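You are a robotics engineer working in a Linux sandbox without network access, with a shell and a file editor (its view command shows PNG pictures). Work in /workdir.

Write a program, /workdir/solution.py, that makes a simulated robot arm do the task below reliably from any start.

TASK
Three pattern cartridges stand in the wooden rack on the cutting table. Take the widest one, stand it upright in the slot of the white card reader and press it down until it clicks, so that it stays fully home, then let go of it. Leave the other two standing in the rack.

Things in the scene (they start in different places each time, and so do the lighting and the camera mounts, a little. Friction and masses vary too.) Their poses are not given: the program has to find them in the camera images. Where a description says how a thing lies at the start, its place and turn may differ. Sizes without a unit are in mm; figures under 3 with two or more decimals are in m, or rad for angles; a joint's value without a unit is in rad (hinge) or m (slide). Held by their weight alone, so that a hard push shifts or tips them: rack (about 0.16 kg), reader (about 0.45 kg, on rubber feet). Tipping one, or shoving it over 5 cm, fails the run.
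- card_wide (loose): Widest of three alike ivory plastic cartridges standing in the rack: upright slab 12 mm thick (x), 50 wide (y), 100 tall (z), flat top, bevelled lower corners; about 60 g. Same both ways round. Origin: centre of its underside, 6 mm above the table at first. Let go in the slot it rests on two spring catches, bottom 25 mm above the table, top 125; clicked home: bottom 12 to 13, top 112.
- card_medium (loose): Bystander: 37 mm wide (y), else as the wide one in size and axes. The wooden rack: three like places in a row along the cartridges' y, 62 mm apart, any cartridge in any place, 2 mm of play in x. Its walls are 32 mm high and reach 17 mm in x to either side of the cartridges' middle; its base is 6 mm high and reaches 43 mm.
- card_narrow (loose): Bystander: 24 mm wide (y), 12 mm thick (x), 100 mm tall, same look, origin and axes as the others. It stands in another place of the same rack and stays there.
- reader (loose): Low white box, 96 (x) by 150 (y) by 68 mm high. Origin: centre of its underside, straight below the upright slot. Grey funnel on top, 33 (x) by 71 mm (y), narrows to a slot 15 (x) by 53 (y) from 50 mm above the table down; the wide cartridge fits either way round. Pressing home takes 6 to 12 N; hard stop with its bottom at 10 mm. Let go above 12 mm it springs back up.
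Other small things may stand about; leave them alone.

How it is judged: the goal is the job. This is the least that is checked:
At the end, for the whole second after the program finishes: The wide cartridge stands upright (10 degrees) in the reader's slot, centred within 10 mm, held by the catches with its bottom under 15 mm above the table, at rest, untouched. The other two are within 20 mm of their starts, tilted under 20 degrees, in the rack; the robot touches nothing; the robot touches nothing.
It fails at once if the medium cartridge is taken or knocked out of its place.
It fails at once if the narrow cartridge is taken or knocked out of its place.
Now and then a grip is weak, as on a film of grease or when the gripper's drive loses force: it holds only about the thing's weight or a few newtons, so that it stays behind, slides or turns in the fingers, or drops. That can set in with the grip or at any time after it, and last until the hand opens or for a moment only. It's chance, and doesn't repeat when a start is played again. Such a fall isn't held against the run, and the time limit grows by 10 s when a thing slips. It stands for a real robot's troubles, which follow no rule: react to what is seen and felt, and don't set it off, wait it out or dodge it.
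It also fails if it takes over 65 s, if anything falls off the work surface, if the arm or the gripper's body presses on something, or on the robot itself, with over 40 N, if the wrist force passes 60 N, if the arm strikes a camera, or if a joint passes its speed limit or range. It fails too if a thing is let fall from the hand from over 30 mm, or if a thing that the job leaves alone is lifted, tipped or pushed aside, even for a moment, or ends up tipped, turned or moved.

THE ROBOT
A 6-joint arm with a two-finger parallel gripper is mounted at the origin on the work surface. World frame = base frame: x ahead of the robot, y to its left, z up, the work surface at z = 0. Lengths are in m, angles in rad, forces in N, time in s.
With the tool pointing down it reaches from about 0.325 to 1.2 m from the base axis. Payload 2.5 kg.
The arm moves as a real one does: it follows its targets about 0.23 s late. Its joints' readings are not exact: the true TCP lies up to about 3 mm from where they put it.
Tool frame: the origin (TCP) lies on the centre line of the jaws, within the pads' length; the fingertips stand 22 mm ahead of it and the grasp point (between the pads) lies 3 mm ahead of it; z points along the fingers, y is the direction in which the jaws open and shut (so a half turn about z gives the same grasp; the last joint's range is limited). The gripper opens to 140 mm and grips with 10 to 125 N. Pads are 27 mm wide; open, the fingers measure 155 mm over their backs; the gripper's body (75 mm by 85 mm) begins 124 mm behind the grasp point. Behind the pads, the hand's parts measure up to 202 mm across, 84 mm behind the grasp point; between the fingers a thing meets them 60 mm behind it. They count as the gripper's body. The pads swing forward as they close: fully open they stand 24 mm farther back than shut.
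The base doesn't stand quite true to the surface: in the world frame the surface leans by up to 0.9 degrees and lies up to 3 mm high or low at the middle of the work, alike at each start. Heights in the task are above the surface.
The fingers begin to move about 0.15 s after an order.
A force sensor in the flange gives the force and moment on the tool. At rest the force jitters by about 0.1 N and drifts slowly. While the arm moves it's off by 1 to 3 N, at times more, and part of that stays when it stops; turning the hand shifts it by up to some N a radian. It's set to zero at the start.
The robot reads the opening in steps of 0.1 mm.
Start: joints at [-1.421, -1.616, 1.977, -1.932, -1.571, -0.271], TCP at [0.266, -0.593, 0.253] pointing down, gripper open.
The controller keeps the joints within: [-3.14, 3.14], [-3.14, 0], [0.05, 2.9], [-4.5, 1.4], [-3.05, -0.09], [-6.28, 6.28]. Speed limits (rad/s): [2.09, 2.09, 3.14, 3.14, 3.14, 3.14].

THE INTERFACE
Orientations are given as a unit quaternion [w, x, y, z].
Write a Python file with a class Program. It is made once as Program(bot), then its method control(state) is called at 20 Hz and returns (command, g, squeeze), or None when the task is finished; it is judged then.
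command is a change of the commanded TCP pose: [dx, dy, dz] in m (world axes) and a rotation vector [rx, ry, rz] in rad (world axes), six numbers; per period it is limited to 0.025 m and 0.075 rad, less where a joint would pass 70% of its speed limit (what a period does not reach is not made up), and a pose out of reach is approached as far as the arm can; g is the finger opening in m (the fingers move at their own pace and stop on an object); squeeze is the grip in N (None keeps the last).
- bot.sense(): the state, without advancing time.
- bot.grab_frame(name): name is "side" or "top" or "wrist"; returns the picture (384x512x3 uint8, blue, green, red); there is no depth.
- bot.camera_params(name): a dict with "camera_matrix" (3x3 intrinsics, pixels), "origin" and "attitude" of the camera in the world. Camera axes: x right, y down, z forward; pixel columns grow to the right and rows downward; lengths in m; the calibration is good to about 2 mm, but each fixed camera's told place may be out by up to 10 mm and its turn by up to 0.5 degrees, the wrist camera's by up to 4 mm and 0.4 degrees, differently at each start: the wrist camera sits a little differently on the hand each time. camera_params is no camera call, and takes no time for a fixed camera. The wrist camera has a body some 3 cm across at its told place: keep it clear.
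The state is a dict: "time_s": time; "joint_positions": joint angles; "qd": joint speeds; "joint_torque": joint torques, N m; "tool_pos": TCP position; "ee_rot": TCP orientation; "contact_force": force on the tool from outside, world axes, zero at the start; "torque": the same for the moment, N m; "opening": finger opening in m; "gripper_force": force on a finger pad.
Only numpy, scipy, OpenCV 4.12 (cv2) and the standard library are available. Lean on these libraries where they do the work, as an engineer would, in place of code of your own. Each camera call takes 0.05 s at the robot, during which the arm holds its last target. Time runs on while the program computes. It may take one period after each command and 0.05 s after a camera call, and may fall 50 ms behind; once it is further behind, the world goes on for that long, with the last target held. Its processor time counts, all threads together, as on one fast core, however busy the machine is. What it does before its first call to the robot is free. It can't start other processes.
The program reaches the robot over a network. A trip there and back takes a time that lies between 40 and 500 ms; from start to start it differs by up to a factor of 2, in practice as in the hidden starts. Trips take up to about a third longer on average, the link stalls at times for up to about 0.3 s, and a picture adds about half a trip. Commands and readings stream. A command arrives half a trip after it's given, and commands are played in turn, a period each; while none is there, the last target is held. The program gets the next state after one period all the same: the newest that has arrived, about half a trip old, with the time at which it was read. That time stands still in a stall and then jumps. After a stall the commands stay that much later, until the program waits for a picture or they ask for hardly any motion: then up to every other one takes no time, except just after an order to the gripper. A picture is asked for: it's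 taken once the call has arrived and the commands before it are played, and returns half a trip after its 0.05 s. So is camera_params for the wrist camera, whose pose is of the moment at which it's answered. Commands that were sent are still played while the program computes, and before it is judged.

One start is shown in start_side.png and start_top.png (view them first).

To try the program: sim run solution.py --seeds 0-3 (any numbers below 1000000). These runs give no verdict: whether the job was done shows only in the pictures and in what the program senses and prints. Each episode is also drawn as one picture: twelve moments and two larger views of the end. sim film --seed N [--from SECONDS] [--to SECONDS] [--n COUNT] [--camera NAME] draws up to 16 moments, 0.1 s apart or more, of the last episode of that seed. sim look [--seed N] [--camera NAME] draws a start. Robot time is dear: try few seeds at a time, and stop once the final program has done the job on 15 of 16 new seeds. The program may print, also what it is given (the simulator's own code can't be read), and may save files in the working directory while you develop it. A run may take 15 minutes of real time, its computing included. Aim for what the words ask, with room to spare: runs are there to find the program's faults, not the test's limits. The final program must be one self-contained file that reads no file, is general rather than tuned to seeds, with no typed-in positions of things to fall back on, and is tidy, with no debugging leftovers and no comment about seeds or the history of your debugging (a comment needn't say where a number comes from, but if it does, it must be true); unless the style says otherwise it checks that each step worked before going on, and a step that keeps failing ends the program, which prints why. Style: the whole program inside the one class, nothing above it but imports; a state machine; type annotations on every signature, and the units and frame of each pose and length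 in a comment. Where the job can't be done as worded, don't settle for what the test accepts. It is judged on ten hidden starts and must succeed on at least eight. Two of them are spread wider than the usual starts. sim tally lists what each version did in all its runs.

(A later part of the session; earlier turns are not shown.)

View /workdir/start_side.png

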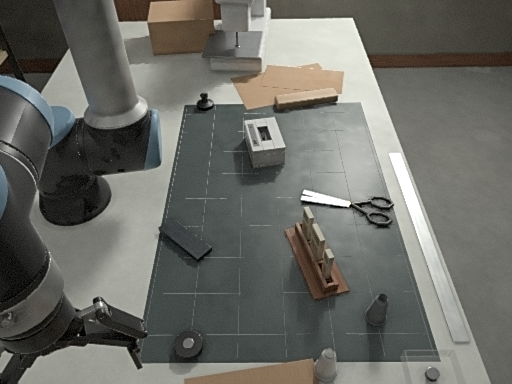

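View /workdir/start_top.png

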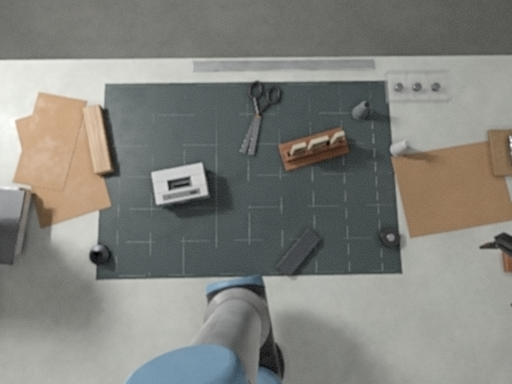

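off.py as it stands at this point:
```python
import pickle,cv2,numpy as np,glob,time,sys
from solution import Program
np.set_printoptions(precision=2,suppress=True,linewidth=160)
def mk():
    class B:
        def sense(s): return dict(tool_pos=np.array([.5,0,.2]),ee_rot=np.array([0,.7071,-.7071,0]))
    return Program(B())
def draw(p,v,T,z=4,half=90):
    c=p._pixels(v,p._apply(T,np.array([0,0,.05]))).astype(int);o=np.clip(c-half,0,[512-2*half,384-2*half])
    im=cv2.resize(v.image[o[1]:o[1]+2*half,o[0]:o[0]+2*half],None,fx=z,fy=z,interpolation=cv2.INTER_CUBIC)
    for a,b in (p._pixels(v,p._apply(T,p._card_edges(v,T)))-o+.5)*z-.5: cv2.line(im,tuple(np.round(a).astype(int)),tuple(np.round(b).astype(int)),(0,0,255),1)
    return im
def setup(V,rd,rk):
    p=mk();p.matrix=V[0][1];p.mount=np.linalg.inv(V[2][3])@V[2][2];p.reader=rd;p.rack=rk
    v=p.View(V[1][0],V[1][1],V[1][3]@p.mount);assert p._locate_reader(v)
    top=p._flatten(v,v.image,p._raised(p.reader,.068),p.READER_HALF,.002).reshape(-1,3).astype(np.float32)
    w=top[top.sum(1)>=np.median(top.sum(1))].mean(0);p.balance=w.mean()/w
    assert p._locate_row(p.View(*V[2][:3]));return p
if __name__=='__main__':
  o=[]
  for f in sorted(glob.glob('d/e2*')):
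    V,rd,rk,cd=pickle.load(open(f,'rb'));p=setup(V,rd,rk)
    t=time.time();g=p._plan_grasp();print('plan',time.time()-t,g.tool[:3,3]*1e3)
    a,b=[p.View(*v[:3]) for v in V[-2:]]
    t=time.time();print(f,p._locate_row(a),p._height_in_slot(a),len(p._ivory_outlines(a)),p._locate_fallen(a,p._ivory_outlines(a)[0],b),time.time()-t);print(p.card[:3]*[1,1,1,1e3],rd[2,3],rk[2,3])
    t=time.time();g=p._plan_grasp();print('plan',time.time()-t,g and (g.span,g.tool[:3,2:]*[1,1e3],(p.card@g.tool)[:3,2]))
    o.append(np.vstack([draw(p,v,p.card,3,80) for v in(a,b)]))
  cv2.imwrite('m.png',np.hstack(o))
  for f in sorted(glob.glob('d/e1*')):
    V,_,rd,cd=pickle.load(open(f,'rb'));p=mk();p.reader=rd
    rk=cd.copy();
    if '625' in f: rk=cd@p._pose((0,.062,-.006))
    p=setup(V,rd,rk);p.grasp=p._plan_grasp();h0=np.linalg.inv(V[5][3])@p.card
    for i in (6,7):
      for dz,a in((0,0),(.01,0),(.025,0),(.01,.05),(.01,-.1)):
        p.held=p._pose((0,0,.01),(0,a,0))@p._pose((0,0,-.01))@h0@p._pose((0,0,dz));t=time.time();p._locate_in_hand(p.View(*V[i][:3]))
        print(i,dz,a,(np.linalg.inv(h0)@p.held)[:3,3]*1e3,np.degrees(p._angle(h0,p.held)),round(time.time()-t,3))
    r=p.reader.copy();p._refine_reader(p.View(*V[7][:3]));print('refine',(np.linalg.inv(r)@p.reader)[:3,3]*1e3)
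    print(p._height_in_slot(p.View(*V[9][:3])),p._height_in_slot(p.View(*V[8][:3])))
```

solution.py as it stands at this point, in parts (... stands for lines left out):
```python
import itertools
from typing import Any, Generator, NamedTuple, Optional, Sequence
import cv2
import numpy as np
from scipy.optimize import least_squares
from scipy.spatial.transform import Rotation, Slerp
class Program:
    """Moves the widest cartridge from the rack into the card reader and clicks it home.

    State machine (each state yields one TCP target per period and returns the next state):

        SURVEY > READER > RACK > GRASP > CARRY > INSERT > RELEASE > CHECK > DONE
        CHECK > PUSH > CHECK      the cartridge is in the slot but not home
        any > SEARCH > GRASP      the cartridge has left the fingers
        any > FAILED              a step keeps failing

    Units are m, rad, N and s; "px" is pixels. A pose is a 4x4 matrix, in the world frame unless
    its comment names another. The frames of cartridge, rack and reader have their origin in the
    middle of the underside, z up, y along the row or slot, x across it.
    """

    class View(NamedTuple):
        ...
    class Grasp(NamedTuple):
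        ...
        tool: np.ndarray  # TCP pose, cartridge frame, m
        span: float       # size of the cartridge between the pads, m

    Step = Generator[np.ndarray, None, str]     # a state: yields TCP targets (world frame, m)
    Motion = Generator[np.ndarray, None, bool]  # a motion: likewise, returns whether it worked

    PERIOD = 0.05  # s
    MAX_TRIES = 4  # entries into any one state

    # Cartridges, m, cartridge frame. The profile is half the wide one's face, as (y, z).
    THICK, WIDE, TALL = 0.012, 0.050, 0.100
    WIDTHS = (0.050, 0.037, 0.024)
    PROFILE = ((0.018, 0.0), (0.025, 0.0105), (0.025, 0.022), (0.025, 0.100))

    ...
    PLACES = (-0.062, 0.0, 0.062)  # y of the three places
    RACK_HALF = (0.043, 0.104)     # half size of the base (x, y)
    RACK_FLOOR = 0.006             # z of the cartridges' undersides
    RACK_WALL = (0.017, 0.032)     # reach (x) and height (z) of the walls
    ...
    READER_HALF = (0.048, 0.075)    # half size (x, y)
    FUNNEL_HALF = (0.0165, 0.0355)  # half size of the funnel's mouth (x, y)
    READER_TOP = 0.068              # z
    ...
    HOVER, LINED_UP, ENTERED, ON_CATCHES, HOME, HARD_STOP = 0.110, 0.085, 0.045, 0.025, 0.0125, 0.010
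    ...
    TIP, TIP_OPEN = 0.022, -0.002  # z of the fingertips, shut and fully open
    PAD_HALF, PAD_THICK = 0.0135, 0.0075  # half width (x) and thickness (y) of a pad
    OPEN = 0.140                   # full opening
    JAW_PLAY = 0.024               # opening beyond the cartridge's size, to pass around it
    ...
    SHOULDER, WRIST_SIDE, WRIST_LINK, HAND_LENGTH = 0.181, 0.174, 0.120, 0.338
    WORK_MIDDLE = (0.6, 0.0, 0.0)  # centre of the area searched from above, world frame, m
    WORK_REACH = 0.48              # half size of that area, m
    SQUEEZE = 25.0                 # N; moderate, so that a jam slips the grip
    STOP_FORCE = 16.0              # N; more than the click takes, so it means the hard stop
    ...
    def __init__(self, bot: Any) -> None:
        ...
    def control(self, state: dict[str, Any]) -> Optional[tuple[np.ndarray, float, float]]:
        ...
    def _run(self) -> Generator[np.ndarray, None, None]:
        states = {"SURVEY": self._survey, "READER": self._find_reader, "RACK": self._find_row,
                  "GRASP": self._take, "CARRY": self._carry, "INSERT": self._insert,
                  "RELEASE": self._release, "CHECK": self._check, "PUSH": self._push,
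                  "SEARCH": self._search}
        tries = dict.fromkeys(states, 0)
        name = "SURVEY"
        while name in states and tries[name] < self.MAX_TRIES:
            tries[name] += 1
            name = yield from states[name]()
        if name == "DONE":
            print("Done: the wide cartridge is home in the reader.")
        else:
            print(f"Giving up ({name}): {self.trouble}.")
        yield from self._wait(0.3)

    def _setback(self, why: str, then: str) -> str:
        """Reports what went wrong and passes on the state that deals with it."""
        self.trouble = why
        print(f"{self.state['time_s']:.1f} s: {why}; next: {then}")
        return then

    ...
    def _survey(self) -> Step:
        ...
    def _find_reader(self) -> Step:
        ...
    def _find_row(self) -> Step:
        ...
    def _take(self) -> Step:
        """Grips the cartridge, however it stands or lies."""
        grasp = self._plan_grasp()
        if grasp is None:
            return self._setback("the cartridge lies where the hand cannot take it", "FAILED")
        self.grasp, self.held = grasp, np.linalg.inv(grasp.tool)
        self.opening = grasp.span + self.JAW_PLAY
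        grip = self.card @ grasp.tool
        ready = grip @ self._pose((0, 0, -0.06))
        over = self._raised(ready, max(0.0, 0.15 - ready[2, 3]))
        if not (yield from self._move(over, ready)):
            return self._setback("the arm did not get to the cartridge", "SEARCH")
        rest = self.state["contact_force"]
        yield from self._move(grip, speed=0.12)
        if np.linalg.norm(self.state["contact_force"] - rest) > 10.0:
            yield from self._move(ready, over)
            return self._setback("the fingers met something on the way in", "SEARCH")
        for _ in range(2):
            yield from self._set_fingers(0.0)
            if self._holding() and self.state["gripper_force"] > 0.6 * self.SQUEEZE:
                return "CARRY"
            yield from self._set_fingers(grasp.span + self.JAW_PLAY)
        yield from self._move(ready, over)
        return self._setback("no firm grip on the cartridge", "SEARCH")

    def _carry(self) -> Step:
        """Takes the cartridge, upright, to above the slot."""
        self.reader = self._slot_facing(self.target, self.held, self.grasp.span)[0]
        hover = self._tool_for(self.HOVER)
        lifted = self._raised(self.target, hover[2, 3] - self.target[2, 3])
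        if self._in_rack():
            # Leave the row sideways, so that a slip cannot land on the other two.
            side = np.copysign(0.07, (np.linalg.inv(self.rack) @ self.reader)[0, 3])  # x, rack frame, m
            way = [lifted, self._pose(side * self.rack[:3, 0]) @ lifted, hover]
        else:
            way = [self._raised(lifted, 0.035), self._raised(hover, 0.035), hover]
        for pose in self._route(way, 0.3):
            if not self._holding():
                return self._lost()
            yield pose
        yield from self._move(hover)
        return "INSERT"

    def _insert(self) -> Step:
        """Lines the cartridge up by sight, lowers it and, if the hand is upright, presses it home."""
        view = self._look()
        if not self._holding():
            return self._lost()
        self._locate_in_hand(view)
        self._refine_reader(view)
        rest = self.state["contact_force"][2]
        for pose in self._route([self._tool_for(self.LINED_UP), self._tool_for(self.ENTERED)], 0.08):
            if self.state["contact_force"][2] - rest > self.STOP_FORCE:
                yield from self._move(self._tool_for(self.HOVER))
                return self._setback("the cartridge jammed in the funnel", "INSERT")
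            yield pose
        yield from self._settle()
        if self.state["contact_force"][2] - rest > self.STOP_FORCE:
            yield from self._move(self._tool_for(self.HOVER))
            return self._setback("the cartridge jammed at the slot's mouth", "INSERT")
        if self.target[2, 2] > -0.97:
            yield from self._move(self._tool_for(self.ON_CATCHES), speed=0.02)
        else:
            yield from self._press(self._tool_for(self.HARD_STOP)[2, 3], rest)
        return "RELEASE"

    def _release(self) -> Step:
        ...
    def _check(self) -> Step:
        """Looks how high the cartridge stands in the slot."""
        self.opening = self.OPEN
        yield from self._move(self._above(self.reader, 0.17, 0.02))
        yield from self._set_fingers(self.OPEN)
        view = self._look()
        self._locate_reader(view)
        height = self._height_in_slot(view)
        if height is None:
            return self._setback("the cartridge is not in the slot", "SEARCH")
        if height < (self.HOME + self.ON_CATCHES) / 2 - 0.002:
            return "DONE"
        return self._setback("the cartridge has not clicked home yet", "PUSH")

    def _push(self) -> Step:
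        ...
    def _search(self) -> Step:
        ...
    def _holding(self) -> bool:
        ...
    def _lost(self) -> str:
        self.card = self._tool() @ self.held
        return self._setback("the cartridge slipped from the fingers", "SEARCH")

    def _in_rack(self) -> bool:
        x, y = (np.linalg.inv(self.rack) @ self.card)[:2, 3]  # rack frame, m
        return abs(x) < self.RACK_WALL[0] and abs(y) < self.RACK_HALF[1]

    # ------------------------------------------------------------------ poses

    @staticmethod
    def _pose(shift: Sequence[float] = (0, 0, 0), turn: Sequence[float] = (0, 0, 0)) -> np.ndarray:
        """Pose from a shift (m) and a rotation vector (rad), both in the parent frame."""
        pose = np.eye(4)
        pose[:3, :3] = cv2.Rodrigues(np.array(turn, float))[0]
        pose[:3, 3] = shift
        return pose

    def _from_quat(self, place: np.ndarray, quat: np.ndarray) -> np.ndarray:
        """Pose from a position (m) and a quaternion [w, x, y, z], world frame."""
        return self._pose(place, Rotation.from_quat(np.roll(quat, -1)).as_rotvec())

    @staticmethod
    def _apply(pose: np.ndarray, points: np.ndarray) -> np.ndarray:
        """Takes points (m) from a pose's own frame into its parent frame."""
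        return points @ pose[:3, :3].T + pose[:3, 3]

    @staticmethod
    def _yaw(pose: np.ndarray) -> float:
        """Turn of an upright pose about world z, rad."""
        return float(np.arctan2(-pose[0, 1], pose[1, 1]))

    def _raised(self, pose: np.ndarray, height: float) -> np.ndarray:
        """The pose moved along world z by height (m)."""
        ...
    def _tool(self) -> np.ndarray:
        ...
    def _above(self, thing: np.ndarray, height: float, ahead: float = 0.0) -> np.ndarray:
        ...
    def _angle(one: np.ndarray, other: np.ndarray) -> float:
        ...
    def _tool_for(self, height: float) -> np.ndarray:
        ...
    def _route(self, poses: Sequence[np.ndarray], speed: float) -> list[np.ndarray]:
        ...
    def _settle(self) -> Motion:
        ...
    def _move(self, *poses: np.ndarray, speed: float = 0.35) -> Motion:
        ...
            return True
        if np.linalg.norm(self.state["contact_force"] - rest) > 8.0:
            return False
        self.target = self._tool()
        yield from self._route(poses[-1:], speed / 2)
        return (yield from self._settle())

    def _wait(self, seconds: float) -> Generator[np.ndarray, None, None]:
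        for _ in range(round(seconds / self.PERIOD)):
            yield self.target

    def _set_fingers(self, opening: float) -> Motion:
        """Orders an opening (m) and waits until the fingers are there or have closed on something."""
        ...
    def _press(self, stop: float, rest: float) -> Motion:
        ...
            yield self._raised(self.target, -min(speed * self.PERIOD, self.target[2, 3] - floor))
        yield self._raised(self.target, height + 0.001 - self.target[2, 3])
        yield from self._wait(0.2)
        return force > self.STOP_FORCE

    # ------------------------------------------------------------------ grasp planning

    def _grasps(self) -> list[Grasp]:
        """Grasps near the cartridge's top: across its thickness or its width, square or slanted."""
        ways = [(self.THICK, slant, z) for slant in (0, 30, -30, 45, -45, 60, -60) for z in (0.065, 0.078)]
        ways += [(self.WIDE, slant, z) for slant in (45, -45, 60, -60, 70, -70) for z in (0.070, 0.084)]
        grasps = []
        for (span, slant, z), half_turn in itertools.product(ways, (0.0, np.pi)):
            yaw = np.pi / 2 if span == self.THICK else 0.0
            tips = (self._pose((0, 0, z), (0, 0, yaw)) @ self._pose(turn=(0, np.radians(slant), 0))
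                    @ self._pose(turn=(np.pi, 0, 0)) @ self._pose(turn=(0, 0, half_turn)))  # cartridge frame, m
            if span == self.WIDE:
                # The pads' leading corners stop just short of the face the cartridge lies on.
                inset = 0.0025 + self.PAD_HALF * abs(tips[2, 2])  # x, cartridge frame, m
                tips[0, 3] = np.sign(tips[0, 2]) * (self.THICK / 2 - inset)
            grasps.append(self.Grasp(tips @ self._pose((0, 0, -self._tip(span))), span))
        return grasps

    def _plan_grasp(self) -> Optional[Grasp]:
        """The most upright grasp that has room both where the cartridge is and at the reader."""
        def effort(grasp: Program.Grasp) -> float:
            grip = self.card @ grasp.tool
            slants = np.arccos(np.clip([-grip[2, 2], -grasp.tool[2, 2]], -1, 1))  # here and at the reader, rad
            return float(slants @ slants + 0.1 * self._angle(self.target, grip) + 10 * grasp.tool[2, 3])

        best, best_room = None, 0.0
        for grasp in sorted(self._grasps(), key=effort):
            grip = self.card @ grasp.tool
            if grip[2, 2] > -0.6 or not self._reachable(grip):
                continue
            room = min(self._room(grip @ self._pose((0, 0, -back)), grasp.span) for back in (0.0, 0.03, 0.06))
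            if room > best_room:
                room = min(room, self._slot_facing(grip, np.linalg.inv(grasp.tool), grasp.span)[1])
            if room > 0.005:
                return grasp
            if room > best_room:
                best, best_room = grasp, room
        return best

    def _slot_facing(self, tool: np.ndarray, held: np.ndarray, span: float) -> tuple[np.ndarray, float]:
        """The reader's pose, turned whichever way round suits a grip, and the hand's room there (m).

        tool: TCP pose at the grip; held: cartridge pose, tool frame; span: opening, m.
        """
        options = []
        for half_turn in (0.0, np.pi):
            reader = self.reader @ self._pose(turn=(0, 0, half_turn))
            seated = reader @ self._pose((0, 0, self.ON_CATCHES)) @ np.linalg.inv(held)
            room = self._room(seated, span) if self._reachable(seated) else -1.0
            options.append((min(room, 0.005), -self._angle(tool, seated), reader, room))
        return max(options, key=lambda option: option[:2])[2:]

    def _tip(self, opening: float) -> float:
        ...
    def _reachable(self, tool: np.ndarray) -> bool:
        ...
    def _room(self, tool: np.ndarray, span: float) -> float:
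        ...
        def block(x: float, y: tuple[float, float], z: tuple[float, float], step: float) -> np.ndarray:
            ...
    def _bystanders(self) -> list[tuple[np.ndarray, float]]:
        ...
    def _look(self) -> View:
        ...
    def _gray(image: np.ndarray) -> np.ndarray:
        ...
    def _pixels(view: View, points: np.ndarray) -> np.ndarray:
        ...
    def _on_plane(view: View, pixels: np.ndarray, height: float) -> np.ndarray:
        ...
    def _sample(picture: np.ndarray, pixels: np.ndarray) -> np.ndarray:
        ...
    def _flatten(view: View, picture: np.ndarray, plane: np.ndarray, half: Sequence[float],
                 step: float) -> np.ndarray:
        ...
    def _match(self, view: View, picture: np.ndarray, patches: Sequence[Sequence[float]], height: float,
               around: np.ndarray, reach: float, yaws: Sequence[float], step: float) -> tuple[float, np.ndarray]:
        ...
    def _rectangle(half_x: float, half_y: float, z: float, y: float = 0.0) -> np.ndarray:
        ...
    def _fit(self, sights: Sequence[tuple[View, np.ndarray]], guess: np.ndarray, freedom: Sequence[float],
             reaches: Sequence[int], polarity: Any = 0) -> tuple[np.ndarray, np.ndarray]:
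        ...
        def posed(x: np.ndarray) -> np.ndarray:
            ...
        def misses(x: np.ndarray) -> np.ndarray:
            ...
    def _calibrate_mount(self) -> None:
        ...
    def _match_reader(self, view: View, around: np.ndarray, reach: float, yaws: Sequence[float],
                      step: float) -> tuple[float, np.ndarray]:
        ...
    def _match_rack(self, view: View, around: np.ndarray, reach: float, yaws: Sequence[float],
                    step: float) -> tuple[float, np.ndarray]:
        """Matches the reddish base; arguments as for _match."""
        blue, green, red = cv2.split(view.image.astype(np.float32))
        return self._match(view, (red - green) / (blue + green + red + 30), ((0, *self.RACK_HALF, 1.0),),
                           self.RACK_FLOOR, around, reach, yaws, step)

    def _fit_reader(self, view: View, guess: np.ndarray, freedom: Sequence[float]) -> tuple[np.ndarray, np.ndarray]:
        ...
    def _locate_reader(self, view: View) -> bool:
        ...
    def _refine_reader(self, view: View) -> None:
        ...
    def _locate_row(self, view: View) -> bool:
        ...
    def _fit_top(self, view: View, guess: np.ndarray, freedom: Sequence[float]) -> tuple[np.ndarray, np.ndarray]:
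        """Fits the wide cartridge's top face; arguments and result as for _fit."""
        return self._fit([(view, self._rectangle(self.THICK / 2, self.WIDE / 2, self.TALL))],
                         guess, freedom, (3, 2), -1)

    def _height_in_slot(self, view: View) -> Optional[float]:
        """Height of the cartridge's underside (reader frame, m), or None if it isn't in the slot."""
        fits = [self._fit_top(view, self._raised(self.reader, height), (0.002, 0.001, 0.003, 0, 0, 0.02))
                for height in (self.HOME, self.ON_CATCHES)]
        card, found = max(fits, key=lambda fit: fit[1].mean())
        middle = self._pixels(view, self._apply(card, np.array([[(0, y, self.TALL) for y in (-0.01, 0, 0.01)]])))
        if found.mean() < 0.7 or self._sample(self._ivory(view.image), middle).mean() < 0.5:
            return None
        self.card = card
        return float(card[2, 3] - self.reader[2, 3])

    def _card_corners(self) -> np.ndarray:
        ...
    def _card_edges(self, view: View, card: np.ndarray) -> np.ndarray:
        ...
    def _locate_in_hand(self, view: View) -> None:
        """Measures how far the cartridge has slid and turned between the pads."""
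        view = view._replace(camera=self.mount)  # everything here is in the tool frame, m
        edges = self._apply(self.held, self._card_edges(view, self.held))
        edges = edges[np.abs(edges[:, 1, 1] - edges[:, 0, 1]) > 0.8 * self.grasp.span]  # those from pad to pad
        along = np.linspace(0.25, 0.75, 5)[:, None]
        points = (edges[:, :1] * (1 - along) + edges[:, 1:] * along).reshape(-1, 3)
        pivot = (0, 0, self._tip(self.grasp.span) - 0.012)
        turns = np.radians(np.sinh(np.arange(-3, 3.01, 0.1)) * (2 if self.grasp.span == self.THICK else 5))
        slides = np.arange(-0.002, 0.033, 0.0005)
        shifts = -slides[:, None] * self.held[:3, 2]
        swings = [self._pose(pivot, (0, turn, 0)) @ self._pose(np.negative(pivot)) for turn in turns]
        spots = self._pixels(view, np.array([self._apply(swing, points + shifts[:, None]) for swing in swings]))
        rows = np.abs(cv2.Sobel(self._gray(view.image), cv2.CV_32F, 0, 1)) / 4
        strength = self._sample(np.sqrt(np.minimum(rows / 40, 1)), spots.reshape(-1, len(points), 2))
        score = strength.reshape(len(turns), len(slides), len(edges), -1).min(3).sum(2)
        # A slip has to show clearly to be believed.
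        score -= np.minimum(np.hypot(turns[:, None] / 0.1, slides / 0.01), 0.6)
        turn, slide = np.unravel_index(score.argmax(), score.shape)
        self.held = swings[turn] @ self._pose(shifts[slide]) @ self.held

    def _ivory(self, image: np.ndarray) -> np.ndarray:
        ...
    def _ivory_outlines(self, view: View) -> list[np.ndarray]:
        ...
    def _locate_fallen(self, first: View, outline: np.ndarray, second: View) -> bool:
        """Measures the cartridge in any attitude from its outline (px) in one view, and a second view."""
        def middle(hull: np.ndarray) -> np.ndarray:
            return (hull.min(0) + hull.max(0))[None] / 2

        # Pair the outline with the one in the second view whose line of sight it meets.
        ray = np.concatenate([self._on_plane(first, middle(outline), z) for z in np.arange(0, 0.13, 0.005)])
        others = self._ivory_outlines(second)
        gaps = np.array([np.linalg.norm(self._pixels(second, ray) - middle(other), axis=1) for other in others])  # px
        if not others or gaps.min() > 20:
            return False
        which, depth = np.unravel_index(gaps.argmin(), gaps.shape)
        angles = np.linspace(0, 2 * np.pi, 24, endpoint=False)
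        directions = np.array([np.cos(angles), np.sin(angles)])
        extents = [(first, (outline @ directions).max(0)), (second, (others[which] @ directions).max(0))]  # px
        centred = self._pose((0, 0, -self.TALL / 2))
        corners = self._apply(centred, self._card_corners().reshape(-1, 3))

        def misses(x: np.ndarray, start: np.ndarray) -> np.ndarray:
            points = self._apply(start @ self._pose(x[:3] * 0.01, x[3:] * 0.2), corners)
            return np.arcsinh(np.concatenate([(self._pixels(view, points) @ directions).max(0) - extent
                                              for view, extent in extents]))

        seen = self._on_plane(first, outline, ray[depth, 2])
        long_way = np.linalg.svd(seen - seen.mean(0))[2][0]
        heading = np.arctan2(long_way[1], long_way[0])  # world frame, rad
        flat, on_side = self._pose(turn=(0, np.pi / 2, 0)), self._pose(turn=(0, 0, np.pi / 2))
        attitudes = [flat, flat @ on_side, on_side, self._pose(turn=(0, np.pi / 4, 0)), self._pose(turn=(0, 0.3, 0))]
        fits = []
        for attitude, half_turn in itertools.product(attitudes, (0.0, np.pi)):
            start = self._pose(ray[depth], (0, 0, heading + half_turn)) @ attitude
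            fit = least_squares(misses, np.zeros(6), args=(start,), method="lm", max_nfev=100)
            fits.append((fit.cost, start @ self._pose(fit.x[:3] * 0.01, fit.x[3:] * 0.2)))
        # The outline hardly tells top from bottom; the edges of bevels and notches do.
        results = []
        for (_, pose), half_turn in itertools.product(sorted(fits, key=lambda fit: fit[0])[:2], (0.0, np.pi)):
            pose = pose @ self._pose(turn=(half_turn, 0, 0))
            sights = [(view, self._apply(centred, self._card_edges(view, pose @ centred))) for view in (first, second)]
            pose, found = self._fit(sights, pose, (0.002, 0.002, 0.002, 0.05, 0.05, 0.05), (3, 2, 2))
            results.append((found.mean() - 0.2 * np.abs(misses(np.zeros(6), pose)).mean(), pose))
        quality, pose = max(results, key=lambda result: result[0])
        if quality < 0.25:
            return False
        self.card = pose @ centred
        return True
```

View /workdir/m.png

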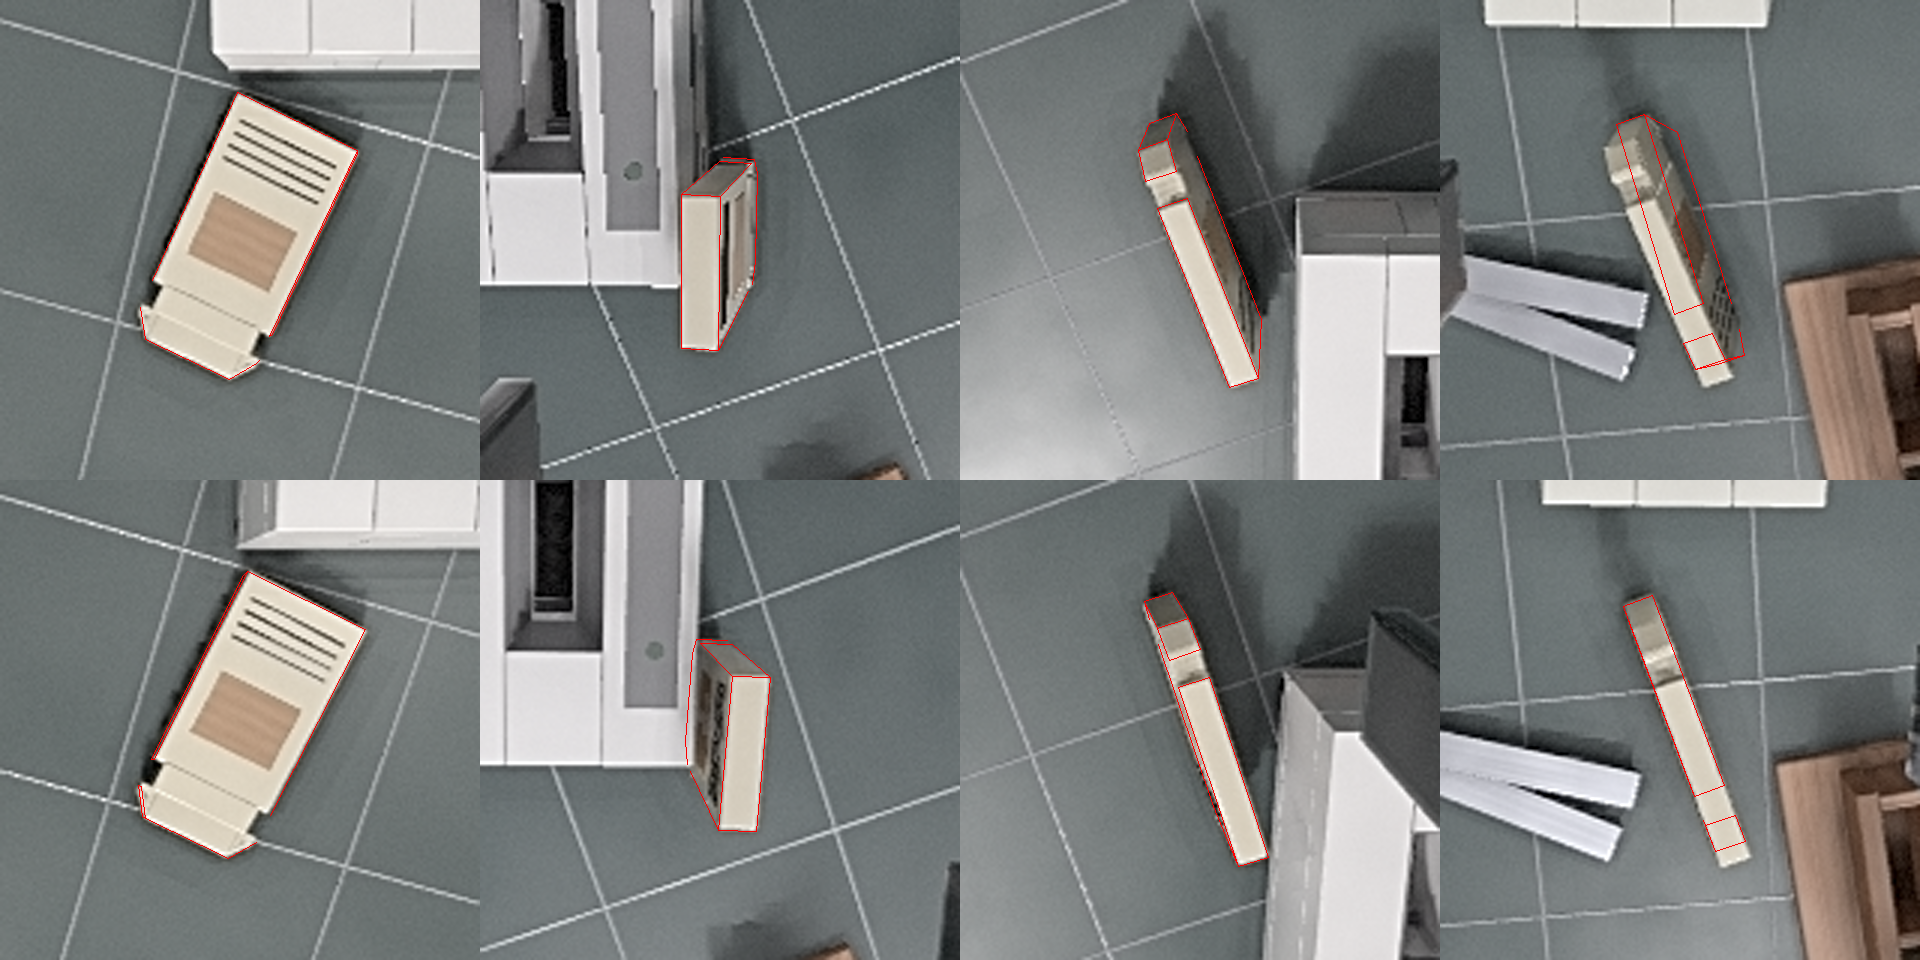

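```bash
cd /workdir; python3 - <<'E'
s=open('solution.py').read()
def rep(a,b,new):
    global s
    i=s.index(a); j=s.index(b,i); s=s[:i]+new+s[j:]
def sub(a,b):
    global s
    assert s.count(a)==1,(a,s.count(a)); s=s.replace(a,b)

sub("""        any > SEARCH > GRASP      the cartridge has left the fingers
""","""        any > SEARCH > GRASP      the cartridge has left the fingers
        GRASP > SHIFT > GRASP     it has fallen where it can't be taken for the slot
""")
sub('"SEARCH": self._search}','"SEARCH": self._search, "SHIFT": self._shift}')
sub("MAX_TRIES = 4 ","MAX_TRIES = 5 ")
sub("""        grasp = self._plan_grasp()
        if grasp is None:
""","""        grasp, then = self._plan_grasp(self.card, for_slot=True), "CARRY"
        if grasp is None:
            grasp, then = self._plan_grasp(self.card, for_slot=False), "SHIFT"
        if grasp is None:
""")
sub("""                return "CARRY"
            yield from self._set_f""","""                return then
            yield from self._set_f""")
rep("        for pose in self._route(way, 0.3):","    def _insert",'''        return "INSERT" if (yield from self._move_holding(*way)) else self._lost()

    def _shift(self) -> Step:
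        """Lays a fallen cartridge down in the open, turned so that it can be taken for the slot."""
        middle = self._apply(self.card, np.array([0, 0, self.TALL / 2]))  # world frame, m
        spot = self._open_spot(middle)
        for turn in np.radians((0, 45, -45, 90, -90, 135, -135, 180)):
            card = self._pose(spot, (0, 0, turn)) @ self._pose(-middle) @ self.card
            if self._plan_grasp(card, for_slot=True) is not None:
                break
        else:
            return self._setback("there is no room to lay the cartridge down", "FAILED")
        down = card @ self.grasp.tool
        over = self._raised(down, 0.14)
        if not (yield from self._move_holding(self._raised(self.target, over[2, 3] - self.target[2, 3]),
                                              over, self._raised(down, 0.03))):
            return self._lost()
        yield from self._move(down, speed=0.05)
        yield from self._set_fingers(self.grasp.span + self.JAW_PLAY)
        yield from self._route([self._raised(down, 0.07)], 0.25)
        self.card = card
        return "GRASP"

''')
sub("    def _wait(self",'''    def _move_holding(self, *poses: np.ndarray) -> Motion:
        """Moves through TCP poses; stops if the cartridge leaves the fingers."""
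        for pose in self._route(poses, 0.3):
            if not self._holding():
                return False
            yield pose
        yield from self._move(poses[-1])
        return self._holding()

    def _wait(self''')
sub("""        self.card = self._tool() @ self.held
        return self._setback("the cartridge slipped from the fingers", "SEARCH")
""","""        self.card = self._tool() @ self.held
        over_slot = np.linalg.norm((self.card - self.reader)[:2, 3]) < self.FUNNEL_HALF[1]
        return self._setback("the cartridge slipped from the fingers", "CHECK" if over_slot else "SEARCH")
""")
sub("yield from self._move(self._above(self.reader, 0.17, 0.02))","yield from self._move(self._above(self.reader, 0.16, -0.062))")
rep("    def _grasps(self)","        grasps = []",'''    def _grasps(self, for_slot: bool) -> list[Grasp]:
        """Grasps across thickness or width: near the top if for the slot, else square to the length."""
        # Each way is (span, m; slant from the cartridge's length, degrees; fingertips' z, cartridge frame, m).
        if for_slot:
            ways = [*itertools.product([self.THICK], (0, 30, -30, 45, -45, 60, -60), (0.065, 0.078)),
                    *itertools.product([self.WIDE], (45, -45, 60, -60, 70, -70), (0.070, 0.082))]
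        else:
            ways = [*itertools.product((self.THICK, self.WIDE), (90, -90), (0.05, 0.035, 0.065, 0.02, 0.08))]
''')
rep("    def _plan_grasp(self)","    def _slot_facing",'''    def _plan_grasp(self, card: np.ndarray, for_slot: bool) -> Optional[Grasp]:
        """The most upright grasp with room at the cartridge's pose and, if for the slot, at the reader."""
        def effort(grasp: Program.Grasp) -> float:
            grip = card @ grasp.tool
            slants = np.arccos(np.clip([-grip[2, 2], -grasp.tool[2, 2]], -1, 1))  # here and at the reader, rad
            off_middle = abs(grasp.tool[2, 3] - self.TALL / 2)  # m
            return float(slants @ slants + 0.1 * self._angle(self.target, grip) + 10 * off_middle)

        best, best_room = None, 0.002  # m
        for grasp in sorted(self._grasps(for_slot), key=effort):
            grip = card @ grasp.tool
            if grip[2, 2] > -0.6 or not self._reachable(grip):
                continue
            room = self._room(grip, grasp.span)
            if room > best_room:
                room = min(room, *(self._room(grip @ self._pose((0, 0, -back)), grasp.span) for back in (0.03, 0.06)))
            if room > best_room and for_slot:
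                room = min(room, self._slot_facing(grip, np.linalg.inv(grasp.tool), grasp.span)[1])
            if room > 0.005:
                return grasp
            if room > best_room:
                best, best_room = grasp, room
        return best

    def _open_spot(self, near: np.ndarray) -> np.ndarray:
        """A point at the height of a given one, near it, over bare table in the overview (world frame, m)."""
        half, step = (0.24, 0.4), 0.004  # m
        flat = self._flatten(self.overview, self._redness(self.overview.image), self._pose(self.WORK_MIDDLE), half, step)
        flat = cv2.GaussianBlur(flat, (0, 0), 1.5)
        bare = np.abs(flat - np.median(flat)) < 0.018
        room = cv2.distanceTransform(np.pad(bare[1:-1, 1:-1], 1).astype(np.uint8), cv2.DIST_L2, 3) * step
        places = np.argwhere(np.ones_like(bare))[:, ::-1] * step - half + self.WORK_MIDDLE[:2]
        merit = np.minimum(room.ravel(), 0.11) - 0.15 * np.linalg.norm(places - near[:2], axis=1)
        height = near[2] - self.READER_TOP * (near[2] - self.reader[2, 3] > self.READER_TOP)
        return np.r_[places[merit.argmax()], height + 0.001]

''')
sub("A point at the height of a given one, near it, over bare table in the overview (world frame, m).","Where to lay the cartridge's middle, now at near, on table that is bare in the overview (world frame, m).")
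sub('''    @staticmethod
    def _pixels(''','''    @staticmethod
    def _redness(image: np.ndarray) -> np.ndarray:
        blue, green, red = cv2.split(image.astype(np.float32))
        return (red - green) / (blue + green + red + 30)

    @staticmethod
    def _pixels(''')
sub('''        blue, green, red = cv2.split(view.image.astype(np.float32))
        return self._match(view, (red - green) / (blue + green + red + 30), ((0, *self.RACK_HALF, 1.0),),
                           self.RACK_FLOOR, around, reach, yaws, step)''','''        return self._match(view, self._redness(view.image), ((0, *self.RACK_HALF, 1.0),), self.RACK_FLOOR,
                           around, reach, yaws, step)''')
sub("guess, freedom, (3, 2), -1)","guess, freedom, (3, 2))")
sub("if found.mean() < 0.7 or self._sample(self._ivory(view.image), middle).mean() < 0.5:","if found.min() < 0.3 or found.mean() < 0.6 or self._sample(self._ivory(view.image), middle).mean() < 0.3:")
sub("""        self.held = swings[turn] @ self._pose(shifts[slide]) @ self.held
""","""        if abs(turns[turn]) > 0.02 or slides[slide] > 0.004:
            self.held = swings[turn] @ self._pose(shifts[slide]) @ self.held
""")
rep("        centred = self._pose((0, 0, -self.TALL / 2))","        self.card = pose @ centred",'''        centred = self._pose((0, 0, -self.TALL / 2))  # cartridge frame in a frame at its middle, m
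        corners = self._apply(centred, self._card_corners().reshape(-1, 3))

        def misses(pose: np.ndarray) -> np.ndarray:
            points = self._apply(pose, corners)
            return np.arcsinh(np.concatenate([(self._pixels(view, points) @ directions).max(0) - extent
                                              for view, extent in extents]))

        def refined(start: np.ndarray, lean: np.ndarray) -> tuple[float, np.ndarray]:
            """Quality and pose after fitting outline, then edges; lean: freedom about the own axes, rad."""
            def posed(x: np.ndarray) -> np.ndarray:
                return start @ self._pose(x[:3] * 0.02, x[3:] * lean)

            pose = posed(least_squares(lambda x: np.r_[misses(posed(x)), x], np.zeros(6), method="lm", max_nfev=70).x)
            sights = [(view, self._apply(centred, self._card_edges(view, pose @ centred))) for view, _ in extents]
            pose, found = self._fit(sights, pose, (0.002, 0.002, 0.002, *lean / 8), (3, 2))
            return float(found.mean() - 0.2 * np.abs(misses(pose)).mean()), pose

        seen = self._on_plane(first, outline, ray[depth, 2])
        long_way = np.linalg.svd(seen - seen.mean(0))[2][0]
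        headings = [self._pose(ray[depth], (0, 0, np.arctan2(long_way[1], long_way[0]) + half_turn))
                    for half_turn in (0.0, np.pi)]
        flat, quarter = self._pose(turn=(0, np.pi / 2, 0)), self._pose(turn=(0, 0, np.pi / 2))
        # At rest on a level surface (flat, on its side, upright) it is free only about the vertical.
        starts = [heading @ attitude for heading in headings for attitude in (flat, flat @ quarter)]
        starts.append(headings[0] @ quarter)
        fits = [refined(start, 0.4 * np.abs(start[2, :3])) for start in starts]
        if max(fit[0] for fit in fits) < 0.55:
            starts += [heading @ self._pose(turn=(0, np.pi / 4, 0)) for heading in headings]
            leaning = [refined(start, np.full(3, 0.4)) for start in starts]
            fits += [(quality - 0.1, pose) for quality, pose in leaning]
        quality, pose = max(fits, key=lambda fit: fit[0])
        if quality < 0.25:
            return False
''')
open('solution.py','w').write(s)
t=open('off.py').read()
t=t.replace("g=p._plan_grasp();print('plan',time.time()-t,g and","g=p._plan_grasp(p.card,True) or p._plan_grasp(p.card,False);print('plan',time.time()-t,g and").replace("_plan_grasp()","_plan_grasp(p.card,True)")
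t=t.replace("    r=p.reader.copy();","""    for i in (5,6,7):
        v=p.View(V[i][0],V[i][1],p.mount);E=p._card_edges(v,h0);E=E[np.linalg.norm(E[:,0]-E[:,1],axis=1)>.04];T,q=p._fit([(v,E)],h0,(.001,0,0,0,0,0),(3,2));print('lat',(np.linalg.inv(h0)@T)[0,3]*1e3,q)
    r=p.reader.copy();""")
open('off.py','w').write(t)
E
sed 's/        quality, pose = max(fits, key=lambda fit: fit\[0\])/&; print(np.array([f[0] for f in fits]))/' solution.py > sol_dbg.py; sed -i 's/from solution/from sol_dbg/' off.py; python3 off.py | grep -v '^[67] '
```

View /workdir/m.png

```text
plan 0.019819974899291992 [-0.    0.   86.82]
[ 0.28 -0.01  0.76 -0.01 -0.31]
d/e2_516.pkl False None 1 True 0.611346960067749
[[ -0.     0.98  -0.18 530.65]
 [ -0.    -0.18  -0.98 -94.08]
 [ -1.     0.     0.     3.76]] -0.0035699695083466565 -0.0032325316853372065
plan 0.04097342491149902 (0.05, array([[  1.  , -15.44],
       [ -0.  ,   0.  ],
       [ -0.  ,  50.  ]]), array([-0.,  0., -1.]))
plan 0.01916217803955078 [-0.    0.   86.82]
[-0.28 -0.12 -0.3  -0.19  0.44  0.38  0.37 -0.28 -0.23  0.38 -0.16 -0.08]
d/e2_530.pkl False None 1 True 1.3437483310699463
[[  0.92   0.38   0.   496.18]
 [ -0.38   0.92   0.    31.19]
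 [  0.     0.     1.    -4.18]] -0.0017452207096201528 -0.0009298672986076052
plan 0.020292997360229492 (0.012, array([[ 0.  , -0.  ],
       [-0.  ,  0.  ],
       [-1.  , 99.82]]), array([ 0., -0., -1.]))
plan 0.019626379013061523 [-0.    0.   86.82]
[-0.23  0.52 -0.17  0.42 -0.01  0.32  0.31  0.14  0.3   0.23  0.11  0.21]
d/e2_532.pkl False None 1 True 1.090120792388916
[[ -1.    -0.     0.01 589.92]
 [  0.01  -0.     1.   150.94]
 [ -0.     1.     0.    21.92]] -0.0028103397434741466 -0.004524456750462553
plan 0.036066532135009766 (0.012, array([[ 0.  , -0.  ],
       [-1.  , 21.82],
       [-0.  , 50.  ]]), array([ 0., -0., -1.]))
plan 0.0207672119140625 [-0.    0.   86.82]
[-0.21  0.56 -0.13  0.39  0.1 ]
d/e2_589.pkl False None 1 True 0.6210589408874512
[[ -0.97  -0.    -0.26 609.89]
 [ -0.26  -0.     0.97 -41.19]
 [ -0.     1.     0.    22.61]] -0.002361608659783966 -0.0014594444118924618
plan 0.02066946029663086 (0.012, array([[ 0.  , -0.  ],
       [-0.87, 18.9 ],
       [-0.5 , 75.91]]), array([ 0.13, -0.48, -0.87]))
lat 0.2419698471824239 [1.  1.  0.6 0.6]
lat 0.1463764508933662 [1.  1.  0.2 0.4]
lat 0.410411571981012 [1.  0.8 0.4 1. ]
refine [ 0.06 -0.13 -0.17]
0.01313686313371046 0.016328748070938783
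lat -0.23706680770995842 [0.  0.9 0.8 0.2 1. ]
lat -0.3485411189737213 [0.1 1.  0.4 0.2 0.5]
lat -0.48502995180695907 [0.2 0.8 0.2 0.2 1. ]
refine [ 0.06 -0.23 -0.14]
None None
```

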